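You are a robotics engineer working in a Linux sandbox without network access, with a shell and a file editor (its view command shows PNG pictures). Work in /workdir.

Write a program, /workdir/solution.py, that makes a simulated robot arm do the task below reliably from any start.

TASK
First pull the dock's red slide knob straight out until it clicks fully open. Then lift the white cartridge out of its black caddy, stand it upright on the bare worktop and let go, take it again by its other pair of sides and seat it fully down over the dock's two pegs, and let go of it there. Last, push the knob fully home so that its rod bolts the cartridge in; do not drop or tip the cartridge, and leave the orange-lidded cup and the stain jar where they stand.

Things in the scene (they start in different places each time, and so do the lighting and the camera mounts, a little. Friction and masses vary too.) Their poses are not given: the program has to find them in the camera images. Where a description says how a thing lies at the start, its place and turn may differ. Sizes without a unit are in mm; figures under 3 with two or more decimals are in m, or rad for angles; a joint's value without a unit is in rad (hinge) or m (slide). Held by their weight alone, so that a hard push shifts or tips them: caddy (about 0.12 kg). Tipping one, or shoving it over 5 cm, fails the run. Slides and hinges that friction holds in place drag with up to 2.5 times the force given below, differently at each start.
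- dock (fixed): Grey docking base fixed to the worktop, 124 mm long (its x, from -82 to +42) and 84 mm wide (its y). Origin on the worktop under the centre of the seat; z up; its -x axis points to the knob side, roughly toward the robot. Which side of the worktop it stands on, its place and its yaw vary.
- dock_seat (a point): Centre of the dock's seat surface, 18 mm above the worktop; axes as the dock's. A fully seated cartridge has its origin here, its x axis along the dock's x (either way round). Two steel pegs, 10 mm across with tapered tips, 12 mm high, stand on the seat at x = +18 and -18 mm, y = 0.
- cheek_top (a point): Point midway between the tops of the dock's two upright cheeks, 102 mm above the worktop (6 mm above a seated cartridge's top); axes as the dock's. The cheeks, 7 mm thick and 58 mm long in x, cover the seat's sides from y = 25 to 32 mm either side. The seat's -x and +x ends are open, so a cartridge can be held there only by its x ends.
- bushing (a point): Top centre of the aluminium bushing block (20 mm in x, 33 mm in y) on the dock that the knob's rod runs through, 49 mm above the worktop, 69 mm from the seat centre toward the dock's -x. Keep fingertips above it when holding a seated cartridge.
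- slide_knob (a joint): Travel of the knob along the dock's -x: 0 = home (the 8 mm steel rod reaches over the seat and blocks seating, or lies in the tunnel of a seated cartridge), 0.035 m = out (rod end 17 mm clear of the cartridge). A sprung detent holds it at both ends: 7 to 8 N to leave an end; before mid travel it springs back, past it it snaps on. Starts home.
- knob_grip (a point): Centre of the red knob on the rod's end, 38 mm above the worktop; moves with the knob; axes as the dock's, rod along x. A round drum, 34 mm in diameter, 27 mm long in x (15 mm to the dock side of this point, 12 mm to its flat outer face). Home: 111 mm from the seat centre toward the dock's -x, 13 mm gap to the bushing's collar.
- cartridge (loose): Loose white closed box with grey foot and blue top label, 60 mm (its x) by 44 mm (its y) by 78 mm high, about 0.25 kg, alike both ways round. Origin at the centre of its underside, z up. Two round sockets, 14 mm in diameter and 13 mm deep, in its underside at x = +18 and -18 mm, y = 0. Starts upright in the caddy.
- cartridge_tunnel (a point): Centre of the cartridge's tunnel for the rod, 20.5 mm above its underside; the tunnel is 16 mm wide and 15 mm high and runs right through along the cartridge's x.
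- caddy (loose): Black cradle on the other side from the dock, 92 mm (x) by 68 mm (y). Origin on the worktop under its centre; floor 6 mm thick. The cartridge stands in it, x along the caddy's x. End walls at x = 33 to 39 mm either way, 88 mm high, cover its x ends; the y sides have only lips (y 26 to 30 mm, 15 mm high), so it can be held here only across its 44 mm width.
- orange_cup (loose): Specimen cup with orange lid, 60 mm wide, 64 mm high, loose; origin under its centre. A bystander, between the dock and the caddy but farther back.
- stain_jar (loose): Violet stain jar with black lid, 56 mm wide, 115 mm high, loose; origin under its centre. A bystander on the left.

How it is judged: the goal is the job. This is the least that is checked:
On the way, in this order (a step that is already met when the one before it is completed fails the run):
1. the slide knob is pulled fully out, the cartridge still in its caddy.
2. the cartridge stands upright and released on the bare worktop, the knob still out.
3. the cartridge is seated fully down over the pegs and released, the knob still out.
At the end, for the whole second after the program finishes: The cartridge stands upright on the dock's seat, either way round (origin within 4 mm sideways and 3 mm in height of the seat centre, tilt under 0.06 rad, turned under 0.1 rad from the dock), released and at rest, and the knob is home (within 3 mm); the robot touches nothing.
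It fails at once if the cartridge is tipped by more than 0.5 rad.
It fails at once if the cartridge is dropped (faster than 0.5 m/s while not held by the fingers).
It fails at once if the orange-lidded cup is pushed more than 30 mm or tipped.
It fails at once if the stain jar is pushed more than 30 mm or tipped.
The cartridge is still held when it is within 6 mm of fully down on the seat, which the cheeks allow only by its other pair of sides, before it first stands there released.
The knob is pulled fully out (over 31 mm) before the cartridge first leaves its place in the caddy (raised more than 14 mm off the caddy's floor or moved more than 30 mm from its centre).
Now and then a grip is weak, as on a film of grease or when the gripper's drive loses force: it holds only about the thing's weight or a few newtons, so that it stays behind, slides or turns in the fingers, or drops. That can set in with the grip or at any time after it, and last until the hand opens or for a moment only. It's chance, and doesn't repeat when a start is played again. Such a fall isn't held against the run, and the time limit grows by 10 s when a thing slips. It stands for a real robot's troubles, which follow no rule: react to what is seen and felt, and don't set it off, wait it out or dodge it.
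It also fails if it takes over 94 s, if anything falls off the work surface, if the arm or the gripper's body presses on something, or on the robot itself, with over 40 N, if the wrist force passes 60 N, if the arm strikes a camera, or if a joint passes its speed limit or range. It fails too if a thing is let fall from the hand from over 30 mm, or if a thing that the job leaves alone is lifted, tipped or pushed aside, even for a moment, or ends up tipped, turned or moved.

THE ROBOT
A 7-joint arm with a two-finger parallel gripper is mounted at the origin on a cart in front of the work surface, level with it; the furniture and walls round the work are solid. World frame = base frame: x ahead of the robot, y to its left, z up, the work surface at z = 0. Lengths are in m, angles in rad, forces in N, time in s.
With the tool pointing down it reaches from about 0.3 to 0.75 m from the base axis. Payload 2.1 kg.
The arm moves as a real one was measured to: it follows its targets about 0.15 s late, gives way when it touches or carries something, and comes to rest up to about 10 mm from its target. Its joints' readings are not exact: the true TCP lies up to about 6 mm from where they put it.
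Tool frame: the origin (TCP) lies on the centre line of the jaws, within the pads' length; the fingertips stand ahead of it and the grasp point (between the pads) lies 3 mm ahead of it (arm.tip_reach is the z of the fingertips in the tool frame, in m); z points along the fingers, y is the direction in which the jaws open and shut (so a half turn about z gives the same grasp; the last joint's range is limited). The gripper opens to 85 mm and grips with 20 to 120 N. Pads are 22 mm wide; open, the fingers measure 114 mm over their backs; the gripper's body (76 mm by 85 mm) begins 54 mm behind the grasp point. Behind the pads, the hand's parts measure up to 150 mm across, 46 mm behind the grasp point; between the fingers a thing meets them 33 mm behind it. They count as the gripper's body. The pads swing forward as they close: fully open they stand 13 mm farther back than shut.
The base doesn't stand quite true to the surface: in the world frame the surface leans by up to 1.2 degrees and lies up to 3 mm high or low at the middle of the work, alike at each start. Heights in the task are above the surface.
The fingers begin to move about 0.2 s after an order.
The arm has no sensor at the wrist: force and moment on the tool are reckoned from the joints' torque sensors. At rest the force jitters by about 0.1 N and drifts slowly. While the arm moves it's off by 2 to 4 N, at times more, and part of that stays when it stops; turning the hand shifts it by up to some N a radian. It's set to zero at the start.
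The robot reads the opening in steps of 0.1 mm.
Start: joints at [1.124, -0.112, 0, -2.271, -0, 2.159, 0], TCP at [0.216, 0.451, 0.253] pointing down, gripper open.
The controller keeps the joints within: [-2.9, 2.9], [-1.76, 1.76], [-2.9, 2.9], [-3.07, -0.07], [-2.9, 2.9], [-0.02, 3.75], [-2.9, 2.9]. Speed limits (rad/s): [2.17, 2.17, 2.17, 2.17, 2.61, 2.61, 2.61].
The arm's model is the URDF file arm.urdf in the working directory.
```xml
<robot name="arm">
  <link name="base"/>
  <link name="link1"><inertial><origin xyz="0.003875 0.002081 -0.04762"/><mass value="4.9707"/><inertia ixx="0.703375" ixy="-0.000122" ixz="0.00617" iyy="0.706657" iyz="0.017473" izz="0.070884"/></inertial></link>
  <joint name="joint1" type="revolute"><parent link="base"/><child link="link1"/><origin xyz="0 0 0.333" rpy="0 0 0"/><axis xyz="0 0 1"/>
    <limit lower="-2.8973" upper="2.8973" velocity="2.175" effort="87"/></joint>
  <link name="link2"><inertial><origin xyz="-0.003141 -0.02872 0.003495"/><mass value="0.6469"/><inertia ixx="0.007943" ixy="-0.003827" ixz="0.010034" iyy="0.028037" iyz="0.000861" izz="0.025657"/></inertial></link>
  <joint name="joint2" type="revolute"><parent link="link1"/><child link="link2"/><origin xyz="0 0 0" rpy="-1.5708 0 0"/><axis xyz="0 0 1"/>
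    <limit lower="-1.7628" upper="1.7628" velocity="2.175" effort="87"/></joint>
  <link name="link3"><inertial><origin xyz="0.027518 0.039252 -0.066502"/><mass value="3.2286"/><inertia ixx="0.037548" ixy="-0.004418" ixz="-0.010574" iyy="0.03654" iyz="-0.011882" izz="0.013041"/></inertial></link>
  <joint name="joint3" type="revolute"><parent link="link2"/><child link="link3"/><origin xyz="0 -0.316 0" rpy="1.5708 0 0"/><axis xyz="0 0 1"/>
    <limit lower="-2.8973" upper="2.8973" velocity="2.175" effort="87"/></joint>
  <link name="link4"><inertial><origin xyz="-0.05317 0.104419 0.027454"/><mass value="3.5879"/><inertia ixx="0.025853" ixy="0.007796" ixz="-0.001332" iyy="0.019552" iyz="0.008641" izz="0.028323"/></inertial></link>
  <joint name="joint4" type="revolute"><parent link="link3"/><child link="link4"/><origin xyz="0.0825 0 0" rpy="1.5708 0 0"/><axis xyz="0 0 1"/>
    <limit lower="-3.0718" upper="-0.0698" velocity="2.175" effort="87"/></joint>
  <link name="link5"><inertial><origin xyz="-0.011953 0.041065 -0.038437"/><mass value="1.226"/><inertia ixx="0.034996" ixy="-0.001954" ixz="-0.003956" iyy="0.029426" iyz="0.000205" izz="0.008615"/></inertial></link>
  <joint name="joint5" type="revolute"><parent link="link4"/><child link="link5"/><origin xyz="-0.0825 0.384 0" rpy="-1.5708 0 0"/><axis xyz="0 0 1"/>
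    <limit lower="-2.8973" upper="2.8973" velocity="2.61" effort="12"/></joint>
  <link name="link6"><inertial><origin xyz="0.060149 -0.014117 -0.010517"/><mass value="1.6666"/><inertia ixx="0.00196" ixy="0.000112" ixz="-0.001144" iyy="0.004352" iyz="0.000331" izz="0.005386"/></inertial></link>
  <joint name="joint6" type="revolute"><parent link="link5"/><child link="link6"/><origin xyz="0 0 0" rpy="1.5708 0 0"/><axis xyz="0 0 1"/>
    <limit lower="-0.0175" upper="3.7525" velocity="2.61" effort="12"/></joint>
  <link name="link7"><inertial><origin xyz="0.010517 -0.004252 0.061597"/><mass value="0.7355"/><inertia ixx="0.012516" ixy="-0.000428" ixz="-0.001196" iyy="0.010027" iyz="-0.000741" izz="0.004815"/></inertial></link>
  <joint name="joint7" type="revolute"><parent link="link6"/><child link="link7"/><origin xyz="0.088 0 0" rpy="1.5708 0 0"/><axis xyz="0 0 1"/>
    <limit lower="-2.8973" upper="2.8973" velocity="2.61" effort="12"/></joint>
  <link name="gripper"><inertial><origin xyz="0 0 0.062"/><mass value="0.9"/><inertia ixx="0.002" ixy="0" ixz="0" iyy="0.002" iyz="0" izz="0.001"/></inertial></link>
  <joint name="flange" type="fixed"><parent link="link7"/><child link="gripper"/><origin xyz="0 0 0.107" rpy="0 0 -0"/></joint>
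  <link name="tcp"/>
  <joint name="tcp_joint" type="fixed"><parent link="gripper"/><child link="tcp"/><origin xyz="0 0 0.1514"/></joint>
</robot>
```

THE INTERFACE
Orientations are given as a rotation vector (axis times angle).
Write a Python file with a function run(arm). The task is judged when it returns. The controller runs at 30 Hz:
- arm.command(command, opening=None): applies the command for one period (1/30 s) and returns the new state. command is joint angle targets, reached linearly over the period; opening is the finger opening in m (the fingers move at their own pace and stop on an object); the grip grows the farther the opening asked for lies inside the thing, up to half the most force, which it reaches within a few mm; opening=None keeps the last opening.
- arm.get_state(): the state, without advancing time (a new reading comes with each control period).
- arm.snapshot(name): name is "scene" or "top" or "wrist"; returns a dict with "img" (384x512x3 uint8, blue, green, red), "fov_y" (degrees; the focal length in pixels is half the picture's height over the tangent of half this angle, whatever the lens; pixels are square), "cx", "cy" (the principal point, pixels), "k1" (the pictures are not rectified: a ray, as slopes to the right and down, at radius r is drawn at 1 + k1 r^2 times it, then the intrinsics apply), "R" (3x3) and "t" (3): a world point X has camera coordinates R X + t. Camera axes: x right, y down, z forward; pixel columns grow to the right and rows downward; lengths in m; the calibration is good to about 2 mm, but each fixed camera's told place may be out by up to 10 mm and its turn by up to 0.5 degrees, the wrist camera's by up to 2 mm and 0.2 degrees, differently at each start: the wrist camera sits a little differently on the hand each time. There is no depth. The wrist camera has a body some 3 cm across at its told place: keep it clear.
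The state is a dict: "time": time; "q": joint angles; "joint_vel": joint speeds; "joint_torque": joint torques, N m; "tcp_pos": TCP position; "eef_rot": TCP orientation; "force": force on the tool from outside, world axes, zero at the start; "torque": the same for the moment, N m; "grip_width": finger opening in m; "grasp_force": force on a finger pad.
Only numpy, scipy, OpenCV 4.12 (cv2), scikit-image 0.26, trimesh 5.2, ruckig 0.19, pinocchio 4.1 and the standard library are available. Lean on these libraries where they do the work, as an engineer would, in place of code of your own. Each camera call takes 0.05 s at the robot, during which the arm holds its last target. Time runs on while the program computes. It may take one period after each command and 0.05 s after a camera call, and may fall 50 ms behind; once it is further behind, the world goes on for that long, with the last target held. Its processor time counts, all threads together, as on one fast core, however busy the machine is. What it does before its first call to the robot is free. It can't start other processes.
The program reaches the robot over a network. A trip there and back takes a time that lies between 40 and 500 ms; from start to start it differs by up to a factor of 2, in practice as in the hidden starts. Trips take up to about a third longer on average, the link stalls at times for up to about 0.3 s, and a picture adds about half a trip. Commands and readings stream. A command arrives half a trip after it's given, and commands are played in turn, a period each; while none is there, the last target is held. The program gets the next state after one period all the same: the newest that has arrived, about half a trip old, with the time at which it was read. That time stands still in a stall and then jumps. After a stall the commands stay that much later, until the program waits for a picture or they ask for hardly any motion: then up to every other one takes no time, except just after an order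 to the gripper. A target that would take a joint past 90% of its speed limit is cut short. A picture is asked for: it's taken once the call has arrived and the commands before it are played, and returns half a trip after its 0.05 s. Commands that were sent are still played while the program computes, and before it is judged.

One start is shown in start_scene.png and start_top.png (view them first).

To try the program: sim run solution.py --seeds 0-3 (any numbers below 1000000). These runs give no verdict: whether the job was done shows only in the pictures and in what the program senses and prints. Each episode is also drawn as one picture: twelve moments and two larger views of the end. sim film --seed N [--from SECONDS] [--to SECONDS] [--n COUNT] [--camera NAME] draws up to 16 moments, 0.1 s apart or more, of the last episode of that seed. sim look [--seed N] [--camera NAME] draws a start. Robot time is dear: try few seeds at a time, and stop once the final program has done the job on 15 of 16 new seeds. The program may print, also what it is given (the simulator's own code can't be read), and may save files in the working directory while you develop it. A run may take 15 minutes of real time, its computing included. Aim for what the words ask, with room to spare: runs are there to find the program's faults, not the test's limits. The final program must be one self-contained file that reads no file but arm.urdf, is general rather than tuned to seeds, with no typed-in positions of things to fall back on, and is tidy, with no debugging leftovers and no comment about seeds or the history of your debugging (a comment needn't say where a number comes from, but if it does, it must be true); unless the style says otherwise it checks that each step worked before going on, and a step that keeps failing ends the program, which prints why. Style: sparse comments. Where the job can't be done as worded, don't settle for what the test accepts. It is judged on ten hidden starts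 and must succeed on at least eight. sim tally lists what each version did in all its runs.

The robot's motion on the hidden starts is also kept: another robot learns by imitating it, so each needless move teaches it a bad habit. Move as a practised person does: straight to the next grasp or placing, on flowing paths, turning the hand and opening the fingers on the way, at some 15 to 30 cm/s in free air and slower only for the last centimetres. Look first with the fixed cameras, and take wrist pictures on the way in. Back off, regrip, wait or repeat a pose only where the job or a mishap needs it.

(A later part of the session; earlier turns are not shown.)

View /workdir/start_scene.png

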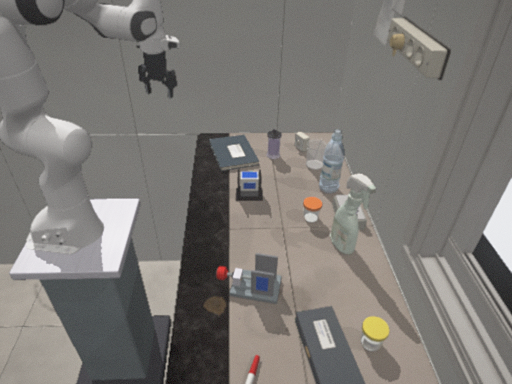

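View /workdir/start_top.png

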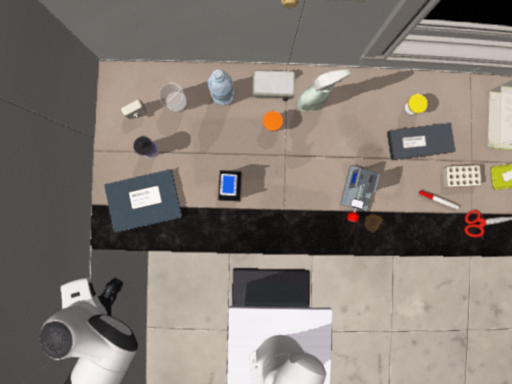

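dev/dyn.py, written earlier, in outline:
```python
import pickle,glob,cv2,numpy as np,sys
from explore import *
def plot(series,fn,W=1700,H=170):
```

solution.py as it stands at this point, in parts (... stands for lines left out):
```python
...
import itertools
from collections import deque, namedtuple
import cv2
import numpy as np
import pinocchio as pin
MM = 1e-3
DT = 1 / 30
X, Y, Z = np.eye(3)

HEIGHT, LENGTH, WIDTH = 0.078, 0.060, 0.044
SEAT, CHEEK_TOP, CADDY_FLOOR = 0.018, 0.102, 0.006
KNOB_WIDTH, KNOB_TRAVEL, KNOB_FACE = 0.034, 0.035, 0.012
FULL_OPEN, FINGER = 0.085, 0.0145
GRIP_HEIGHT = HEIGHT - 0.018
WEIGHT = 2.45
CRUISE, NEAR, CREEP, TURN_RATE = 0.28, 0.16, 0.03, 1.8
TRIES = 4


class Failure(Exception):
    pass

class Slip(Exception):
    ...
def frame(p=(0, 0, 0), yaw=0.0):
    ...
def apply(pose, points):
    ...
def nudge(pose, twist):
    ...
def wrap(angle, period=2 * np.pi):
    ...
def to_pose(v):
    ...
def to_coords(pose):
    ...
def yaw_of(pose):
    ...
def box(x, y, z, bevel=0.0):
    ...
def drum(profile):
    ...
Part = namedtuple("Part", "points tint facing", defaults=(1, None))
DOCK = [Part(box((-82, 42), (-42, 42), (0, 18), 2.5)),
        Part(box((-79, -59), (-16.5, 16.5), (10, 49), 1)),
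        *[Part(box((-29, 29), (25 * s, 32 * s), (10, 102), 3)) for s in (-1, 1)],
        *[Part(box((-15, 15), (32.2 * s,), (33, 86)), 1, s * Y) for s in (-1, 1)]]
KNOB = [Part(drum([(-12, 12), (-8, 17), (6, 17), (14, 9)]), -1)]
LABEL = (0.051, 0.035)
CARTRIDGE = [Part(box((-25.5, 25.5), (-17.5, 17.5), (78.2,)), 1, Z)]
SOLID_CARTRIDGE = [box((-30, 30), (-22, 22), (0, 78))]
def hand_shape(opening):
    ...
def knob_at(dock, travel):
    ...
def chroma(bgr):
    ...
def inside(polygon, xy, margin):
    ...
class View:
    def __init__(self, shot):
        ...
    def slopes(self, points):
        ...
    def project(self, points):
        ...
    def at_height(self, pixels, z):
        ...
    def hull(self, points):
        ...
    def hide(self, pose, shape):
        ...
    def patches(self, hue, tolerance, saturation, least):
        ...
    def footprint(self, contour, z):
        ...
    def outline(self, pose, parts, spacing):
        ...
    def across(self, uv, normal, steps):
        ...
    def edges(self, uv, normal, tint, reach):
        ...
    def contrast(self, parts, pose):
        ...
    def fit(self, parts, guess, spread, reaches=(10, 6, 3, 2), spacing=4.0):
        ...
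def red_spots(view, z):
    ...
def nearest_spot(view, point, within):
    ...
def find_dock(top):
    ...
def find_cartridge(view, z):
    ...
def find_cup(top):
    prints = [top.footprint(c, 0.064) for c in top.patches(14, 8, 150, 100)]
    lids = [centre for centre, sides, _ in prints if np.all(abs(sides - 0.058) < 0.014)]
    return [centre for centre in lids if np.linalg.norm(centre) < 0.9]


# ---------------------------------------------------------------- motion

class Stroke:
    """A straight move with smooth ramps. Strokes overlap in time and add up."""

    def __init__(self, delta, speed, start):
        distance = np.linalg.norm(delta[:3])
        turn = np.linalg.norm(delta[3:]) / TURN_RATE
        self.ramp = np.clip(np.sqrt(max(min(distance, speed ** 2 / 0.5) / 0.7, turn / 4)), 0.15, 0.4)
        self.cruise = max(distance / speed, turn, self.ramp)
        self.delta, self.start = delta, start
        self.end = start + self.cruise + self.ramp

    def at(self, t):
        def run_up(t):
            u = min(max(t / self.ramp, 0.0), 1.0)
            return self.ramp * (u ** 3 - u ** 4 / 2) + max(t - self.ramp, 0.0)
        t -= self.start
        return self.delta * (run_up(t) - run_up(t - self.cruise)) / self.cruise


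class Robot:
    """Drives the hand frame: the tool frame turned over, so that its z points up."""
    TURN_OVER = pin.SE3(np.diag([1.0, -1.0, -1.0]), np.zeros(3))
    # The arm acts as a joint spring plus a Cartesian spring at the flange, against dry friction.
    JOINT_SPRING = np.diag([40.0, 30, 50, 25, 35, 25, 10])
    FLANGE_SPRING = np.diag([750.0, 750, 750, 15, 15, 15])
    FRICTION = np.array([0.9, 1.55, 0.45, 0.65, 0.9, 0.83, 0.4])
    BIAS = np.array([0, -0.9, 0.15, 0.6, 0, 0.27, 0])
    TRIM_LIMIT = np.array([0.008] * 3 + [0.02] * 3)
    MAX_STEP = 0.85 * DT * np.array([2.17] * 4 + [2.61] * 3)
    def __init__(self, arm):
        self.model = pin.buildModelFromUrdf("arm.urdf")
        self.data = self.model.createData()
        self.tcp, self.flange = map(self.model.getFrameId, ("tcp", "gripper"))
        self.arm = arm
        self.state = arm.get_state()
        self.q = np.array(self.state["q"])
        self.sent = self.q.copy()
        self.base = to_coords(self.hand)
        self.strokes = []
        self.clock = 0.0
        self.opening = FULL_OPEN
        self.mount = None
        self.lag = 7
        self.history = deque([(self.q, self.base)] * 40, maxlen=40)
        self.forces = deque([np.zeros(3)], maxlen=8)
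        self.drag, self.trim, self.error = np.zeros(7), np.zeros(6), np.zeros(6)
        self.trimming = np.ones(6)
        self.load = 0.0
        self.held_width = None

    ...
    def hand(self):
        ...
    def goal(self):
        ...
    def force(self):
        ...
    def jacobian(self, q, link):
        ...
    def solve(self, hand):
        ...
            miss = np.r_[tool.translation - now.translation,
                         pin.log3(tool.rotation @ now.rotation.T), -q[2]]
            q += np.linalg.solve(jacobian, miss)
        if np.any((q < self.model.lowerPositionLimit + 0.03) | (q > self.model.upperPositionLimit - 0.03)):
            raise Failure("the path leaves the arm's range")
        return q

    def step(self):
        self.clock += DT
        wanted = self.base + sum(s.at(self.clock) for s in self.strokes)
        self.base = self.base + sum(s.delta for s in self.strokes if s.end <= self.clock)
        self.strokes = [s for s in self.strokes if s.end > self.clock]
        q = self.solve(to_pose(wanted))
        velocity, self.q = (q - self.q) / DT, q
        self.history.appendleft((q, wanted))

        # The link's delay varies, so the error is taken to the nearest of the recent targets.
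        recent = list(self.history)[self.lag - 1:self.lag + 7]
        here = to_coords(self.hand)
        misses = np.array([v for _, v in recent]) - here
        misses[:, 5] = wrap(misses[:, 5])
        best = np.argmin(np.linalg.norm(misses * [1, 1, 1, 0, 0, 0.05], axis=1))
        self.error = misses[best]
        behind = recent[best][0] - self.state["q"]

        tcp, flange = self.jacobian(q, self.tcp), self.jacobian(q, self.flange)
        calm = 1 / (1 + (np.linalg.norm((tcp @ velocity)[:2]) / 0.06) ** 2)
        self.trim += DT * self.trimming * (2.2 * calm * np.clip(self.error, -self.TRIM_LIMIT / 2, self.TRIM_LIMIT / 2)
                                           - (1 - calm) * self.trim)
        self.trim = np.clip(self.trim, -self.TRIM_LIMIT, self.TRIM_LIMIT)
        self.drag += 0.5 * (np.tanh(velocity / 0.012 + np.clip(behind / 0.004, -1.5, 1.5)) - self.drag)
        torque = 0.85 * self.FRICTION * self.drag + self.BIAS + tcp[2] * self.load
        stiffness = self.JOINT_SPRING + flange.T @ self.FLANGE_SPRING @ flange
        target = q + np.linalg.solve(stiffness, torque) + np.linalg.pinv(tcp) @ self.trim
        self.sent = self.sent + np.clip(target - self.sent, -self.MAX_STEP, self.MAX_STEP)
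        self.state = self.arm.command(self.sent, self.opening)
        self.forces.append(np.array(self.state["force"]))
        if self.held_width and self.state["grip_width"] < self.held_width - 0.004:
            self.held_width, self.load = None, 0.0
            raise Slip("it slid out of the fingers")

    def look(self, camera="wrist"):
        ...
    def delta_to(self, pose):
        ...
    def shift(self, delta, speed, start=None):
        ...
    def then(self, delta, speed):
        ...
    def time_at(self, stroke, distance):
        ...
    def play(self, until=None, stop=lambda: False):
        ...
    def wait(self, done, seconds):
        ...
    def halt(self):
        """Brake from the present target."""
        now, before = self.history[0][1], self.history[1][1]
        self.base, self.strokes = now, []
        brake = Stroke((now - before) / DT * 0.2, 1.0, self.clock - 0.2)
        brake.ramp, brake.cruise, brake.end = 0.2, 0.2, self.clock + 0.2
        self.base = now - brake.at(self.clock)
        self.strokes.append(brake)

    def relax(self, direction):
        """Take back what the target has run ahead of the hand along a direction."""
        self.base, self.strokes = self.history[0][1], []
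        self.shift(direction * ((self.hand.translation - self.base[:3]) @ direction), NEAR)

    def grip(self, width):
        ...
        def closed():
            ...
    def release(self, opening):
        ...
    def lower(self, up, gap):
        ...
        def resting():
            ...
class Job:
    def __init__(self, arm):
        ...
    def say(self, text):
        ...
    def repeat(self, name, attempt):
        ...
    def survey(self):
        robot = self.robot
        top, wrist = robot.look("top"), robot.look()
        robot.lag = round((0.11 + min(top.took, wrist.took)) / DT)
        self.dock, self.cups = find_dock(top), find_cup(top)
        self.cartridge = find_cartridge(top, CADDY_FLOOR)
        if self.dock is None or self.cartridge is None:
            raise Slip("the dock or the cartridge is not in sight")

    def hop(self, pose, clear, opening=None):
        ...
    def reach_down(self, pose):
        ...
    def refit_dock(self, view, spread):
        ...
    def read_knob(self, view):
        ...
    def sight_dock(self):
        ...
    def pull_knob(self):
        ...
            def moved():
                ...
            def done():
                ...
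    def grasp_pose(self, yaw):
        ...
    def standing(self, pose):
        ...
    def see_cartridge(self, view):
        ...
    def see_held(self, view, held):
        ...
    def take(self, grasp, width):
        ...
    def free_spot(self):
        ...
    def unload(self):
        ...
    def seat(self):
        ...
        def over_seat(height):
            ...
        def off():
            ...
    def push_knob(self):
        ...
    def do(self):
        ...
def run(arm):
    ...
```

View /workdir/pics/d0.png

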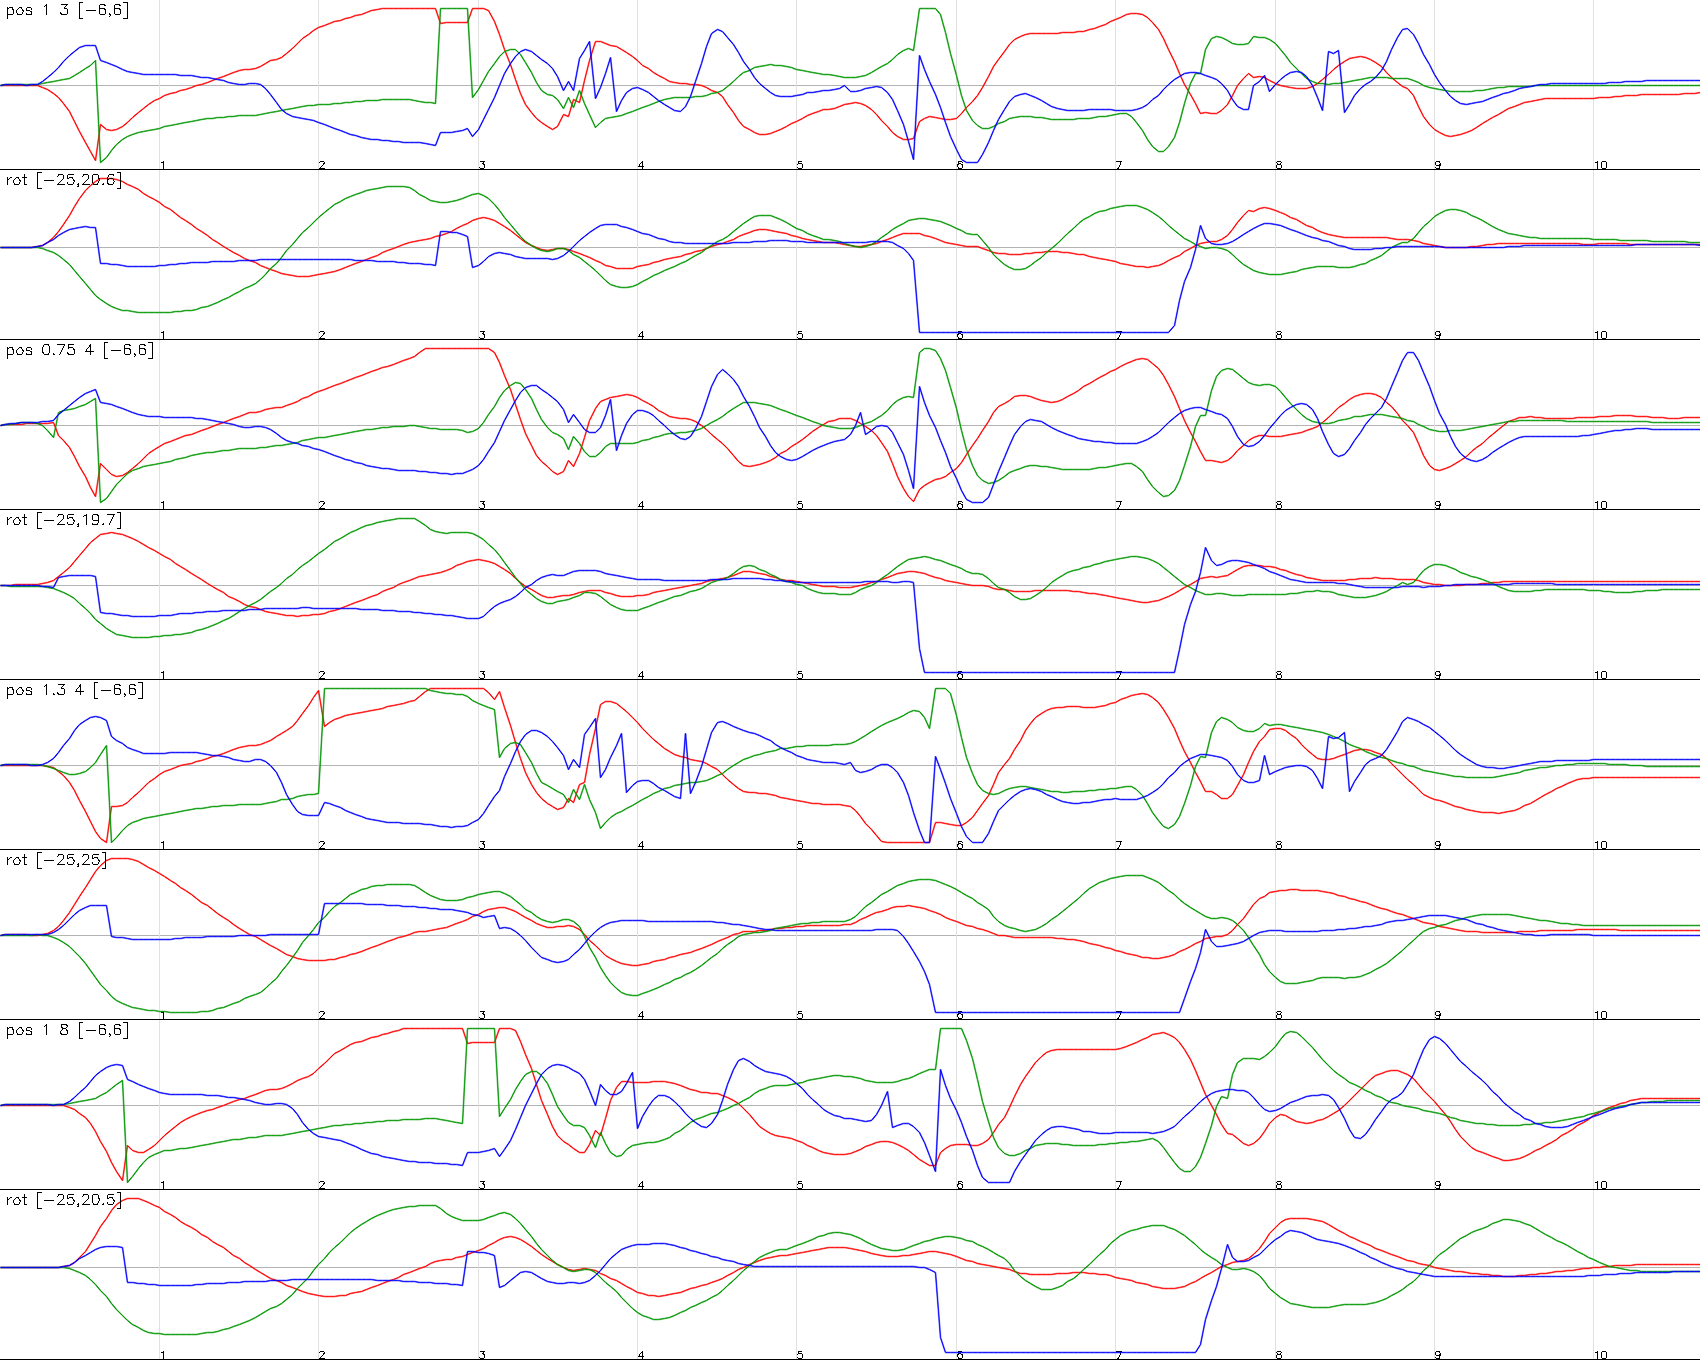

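```bash
cd /workdir; python - <<'E'
s=open('solution.py').read()
a=s.index('        velocity, self.q = (q - self.q) / DT, q');b=s.index('        self.sent = self.sent + np.clip')
s=s[:a]+'''        velocity = (q - self.q) / DT
        acceleration = (velocity - self.velocity) / DT
        self.q, self.velocity = q, velocity
        self.history.appendleft(np.r_[wanted, q])

        behind = self.measure_error()
        tcp, flange = self.jacobian(q, self.tcp), self.jacobian(q, self.flange)
        calm = 1 / (1 + (np.linalg.norm((tcp @ velocity)[:2]) / 0.1) ** 2)
        pull = np.clip(self.error, -self.TRIM_LIMIT / 2, self.TRIM_LIMIT / 2)
        self.trim += DT * self.trimming * (GAIN * calm * pull - (1 - calm) * self.trim)
        self.trim = np.clip(self.trim, -self.TRIM_LIMIT, self.TRIM_LIMIT)
        self.drag += 0.5 * (np.tanh(velocity / 0.012 + np.clip(behind / E0, -1.5, 1.5)) - self.drag)
        stiffness = self.JOINT_SPRING + flange.T @ self.FLANGE_SPRING @ flange
        damping = self.JOINT_DAMPER + flange.T @ self.FLANGE_DAMPER @ flange
        torque = (pin.crba(self.model, self.data, q) @ acceleration + damping @ velocity
                  + AL * self.FRICTION * self.drag + self.BIAS + tcp[2] * self.load)
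        target = q + np.linalg.solve(stiffness, torque) + np.linalg.pinv(tcp) @ self.trim
'''+s[b:]
s=s.replace('''    def step(self):
''','''    def measure_error(self):
        """Error to the nearest of the recent targets, as the link's delay varies."""
        recent = np.array(self.history)[self.lag - 1:self.lag + 9]
        recent = np.linspace(recent[:-1], recent[1:], 4, axis=1).reshape(-1, 13)
        misses = recent - np.r_[to_coords(self.hand), self.state["q"]]
        misses[:, 5] = wrap(misses[:, 5])
        best = misses[np.argmin(np.linalg.norm(misses[:, :6] * [1, 1, 1, 0, 0, 0.1], axis=1))]
        self.error = best[:6]
        return best[6:]

    def step(self):
''')
s=s.replace("deque([(self.q, self.base)] * 40, maxlen=40)","deque([np.r_[self.base, self.q]] * 40, maxlen=40)")
s=s.replace("        self.sent = self.q.copy()\n","        self.sent, self.velocity = self.q.copy(), np.zeros(7)\n")
s=s.replace("    FRICTION =","    JOINT_DAMPER = np.diag([6.0, 7, 6, 6.3, 3.3, 2.2, 1.1])\n    FLANGE_DAMPER = np.diag([37.0, 37, 37, 2, 2, 2])\n    FRICTION =")
s=s.replace("self.history[0][1], self.history[1][1]","self.history[0][:6], self.history[1][:6]").replace("self.base, self.strokes = self.history[0][1], []","self.base, self.strokes, self.velocity = self.history[0][:6], [], np.zeros(7)")
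s=s.replace("TRIES = 4","TRIES = 4\nGAIN, E0, AL = 2.2, 0.004, 0.85")
s=s.replace("round((0.11 + min(top.took, wrist.took)) / DT)","max(round(min(top.took, wrist.took) / DT), 2)")
open('solution.py','w').write(s)
E
sed -i 's/r.lag=dl+4/r.lag=dl+1/' dev/surr.py; python dev/surr.py; python -c "
import pinocchio as p,numpy as np
m=p.buildModelFromUrdf('arm.urdf');print(p.crba(m,m.createData(),np.ones(7))[:3,:3])"
```

View /workdir/pics/d0.png

```text
[[ 1.17115704  0.38988657 -0.13741851]
 [ 0.38988657  1.96233191  0.43711885]
 [-0.13741851  0.43711885  0.49126123]]
```

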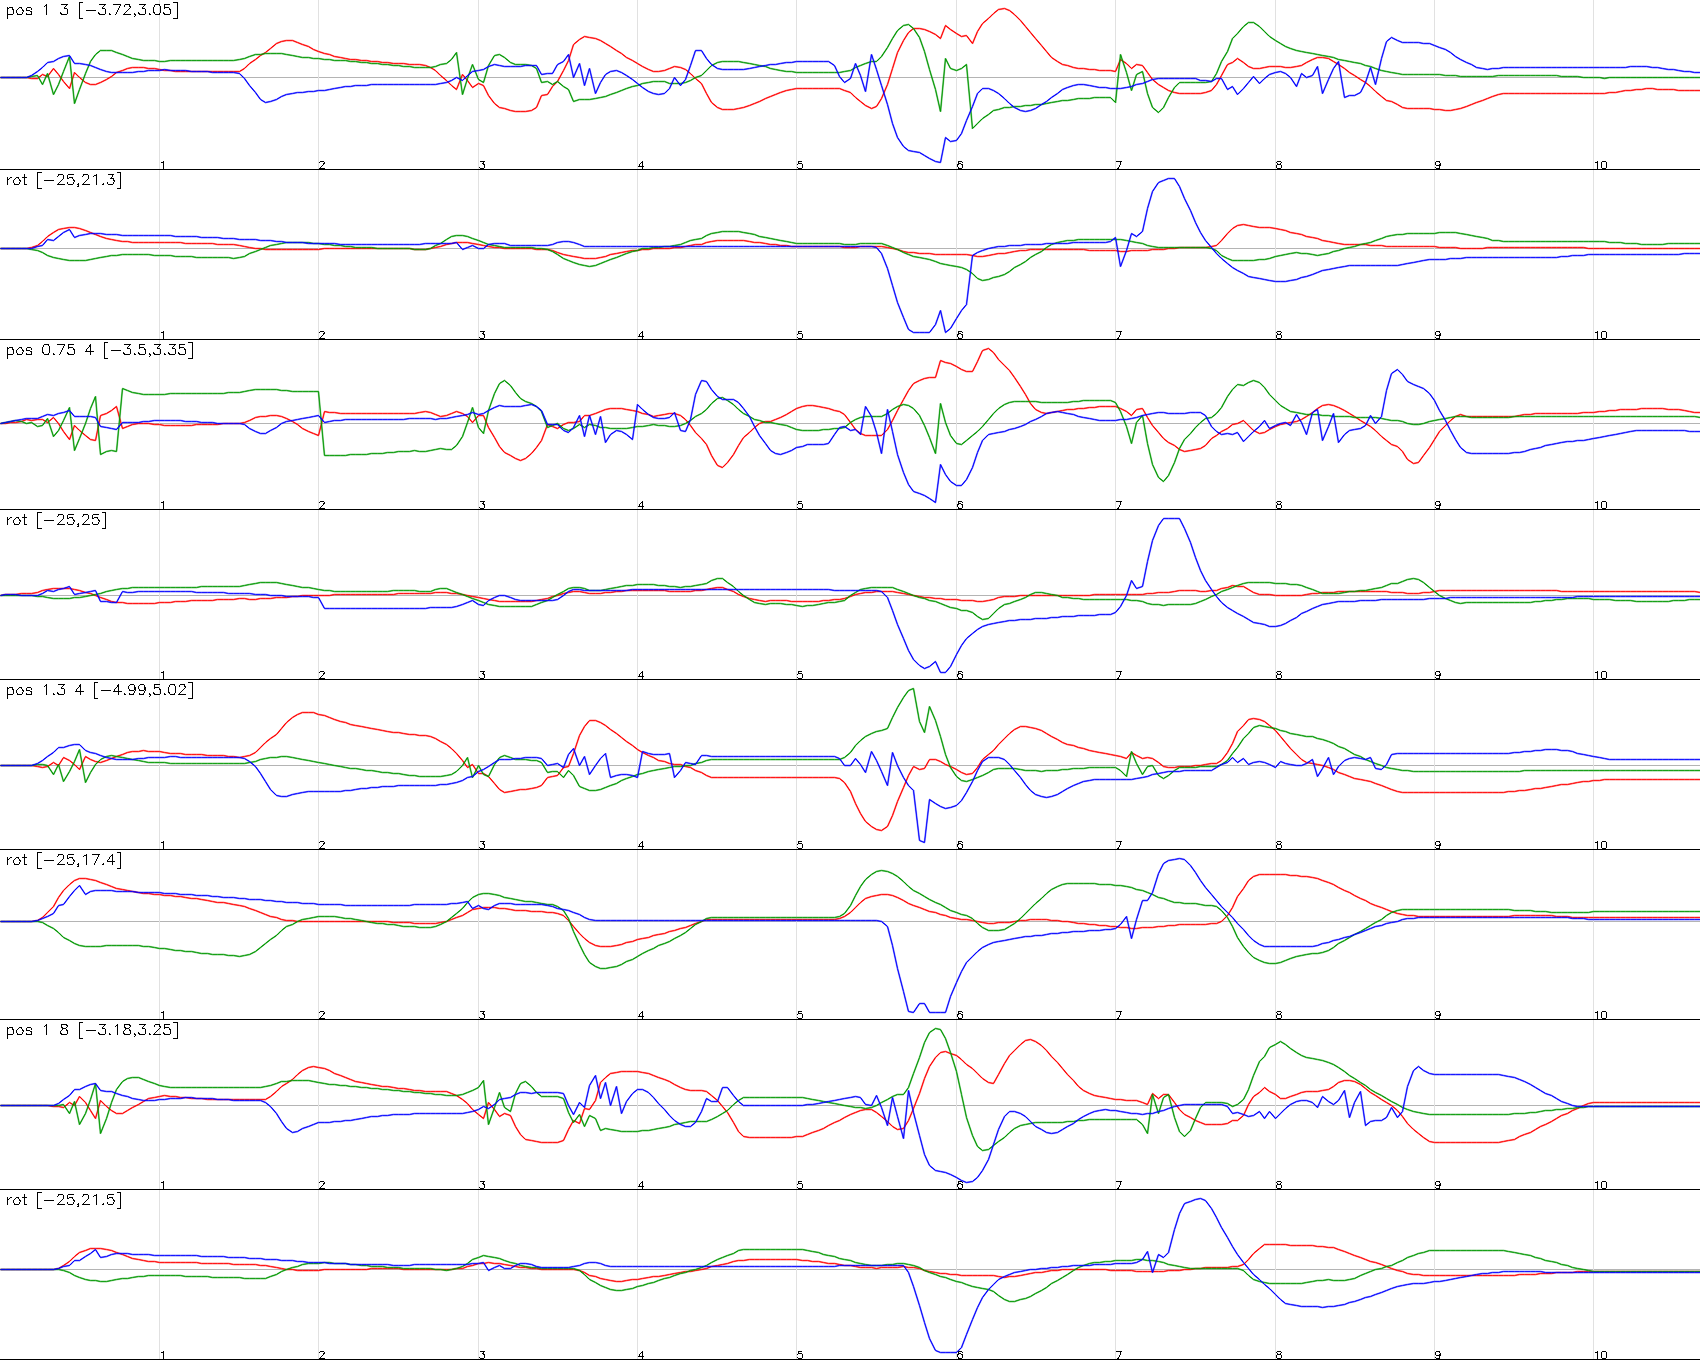

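```bash
cd /workdir; sed -i 's/0.28, 0.16, 0.03, 1.8/0.28, 0.16, 0.03, 1.5/' solution.py
cat > dev/rec_tail.py <<'E'


_run = run
def run(arm):
    import pickle, time, traceback
    log, pics, extra = [], [], []
    class Rec:
        def get_state(s): return arm.get_state()
        def command(s, q, o=None):
            st = arm.command(q, o); log.append((np.array(q), st)); r = ROB[0]; extra.append(np.r_[r.history[0][:6], r.error, r.trim, o]); return st
        def snapshot(s, n):
            c = arm.snapshot(n); pics.append(dict(c, name=n, state=arm.get_state())); return c
    ROB = []; init = Robot.__init__
    def ini(s, a): ROB.append(s); init(s, a)
    Robot.__init__ = ini
    try: _run(Rec())
    except Exception: print(traceback.format_exc())
    fn = 'data/r_%d.pkl' % (time.time_ns() // 1000000 % 10**8); print(fn)
    pickle.dump((log, pics, extra), open('/workdir/' + fn, 'wb'))
E
cat > dev/go.sh <<'E'
cd /workdir; cat solution.py dev/rec_tail.py $2 > dev/rec.py; sim run dev/rec.py --seeds $1
E
cat > dev/pl.py <<'E'
import sys,pickle;sys.path[:0]=['dev']
from dyn import *
log,pics,ex=pickle.load(open(sys.argv[1],'rb'));ex=np.array(ex)
g=lambda k:np.array([l[1][k] for l in log]);t=g('time')
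m=(t>=float(sys.argv[2]))&(t<=float(sys.argv[3])) if len(sys.argv)>2 else t>-1
p=g('tcp_pos');v=np.linalg.norm(np.gradient(p,axis=0),axis=1)*30
S=[('z',[p[:,2],ex[:,2]]),('speed',[np.clip(v,0,.45)]),('err',np.clip(ex[:,6:9].T*1e3,-8,8)),('rot',np.clip(ex[:,9:12].T*1e3,-30,30)),('trim',ex[:,12:15].T*1e3),('force',g('force').T),('w',[g('grip_width'),ex[:,18]]),('gf',[g('grasp_force')])]
plot([(n,t[m],np.array(y)[:,m]) for n,y in S],'pics/d0.png')
W=[p['img'].copy() for p in pics]
for w,p in zip(W,pics):cv2.putText(w,'%.1f'%p['state']['time'],(5,20),0,.6,(0,255,255))
W=W[2:]+[W[0]]*(-(len(W)-2)%3)
cv2.imwrite('pics/w0.png',np.vstack([np.hstack(W[i:i+3]) for i in range(0,len(W),3)]))
E
bash dev/go.sh 0; python dev/pl.py $(ls -t data/r_*|head -1)
```

View /workdir/pics/d0.png

View /workdir/pics/w0.png

```text
seed 0: ran (24.07 s, 0.27 s of it while the program computed)
  peaks (forces smoothed over 0.04 s; joint_speed as a share of its limit): {'wrist_N': 27.79, 'joint_speed': 0.61}
  printed:
      2.5 s  dock [ 585.6   85.1    6.8  -21.6   -4.1 -316.5] 0.96
      5.5 s  knob at 38.1 mm
      7.8 s  cart [ 593.1 -249.3   18.6  -21.6   -4.1  220.9] 1.00
      9.9 s  held [ -0.7   0.8 -60.6   0.6  -0.4  -0.8] 1.00
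     11.5 s  set down True at 0.8
     13.7 s  cart [ 567.  -132.6   11.2  -21.6   -4.1  219.7] 1.00
     16.5 s  held [-8.0000e-01  7.0000e-01 -5.8500e+01 -3.7000e+00 -1.6000e+00  1.5758e+03] 1.00
     16.5 s  dock [ 582.1   80.2    6.5  -23.    -4.2 -315.4] 0.95
     17.1 s  entering [ -1.1  -1.4 109.3]
     17.4 s  seated True [-1.000e-01 -7.000e-01  1.044e+02]
     21.3 s  pushed [-138.4   -1.    50.1]
     22.6 s  knob at 0.4 mm
     22.6 s  done
    data/r_19648799.pkl
seed 0 drawn, picture: /workdir/pics/film_9_0.png
1 run
```

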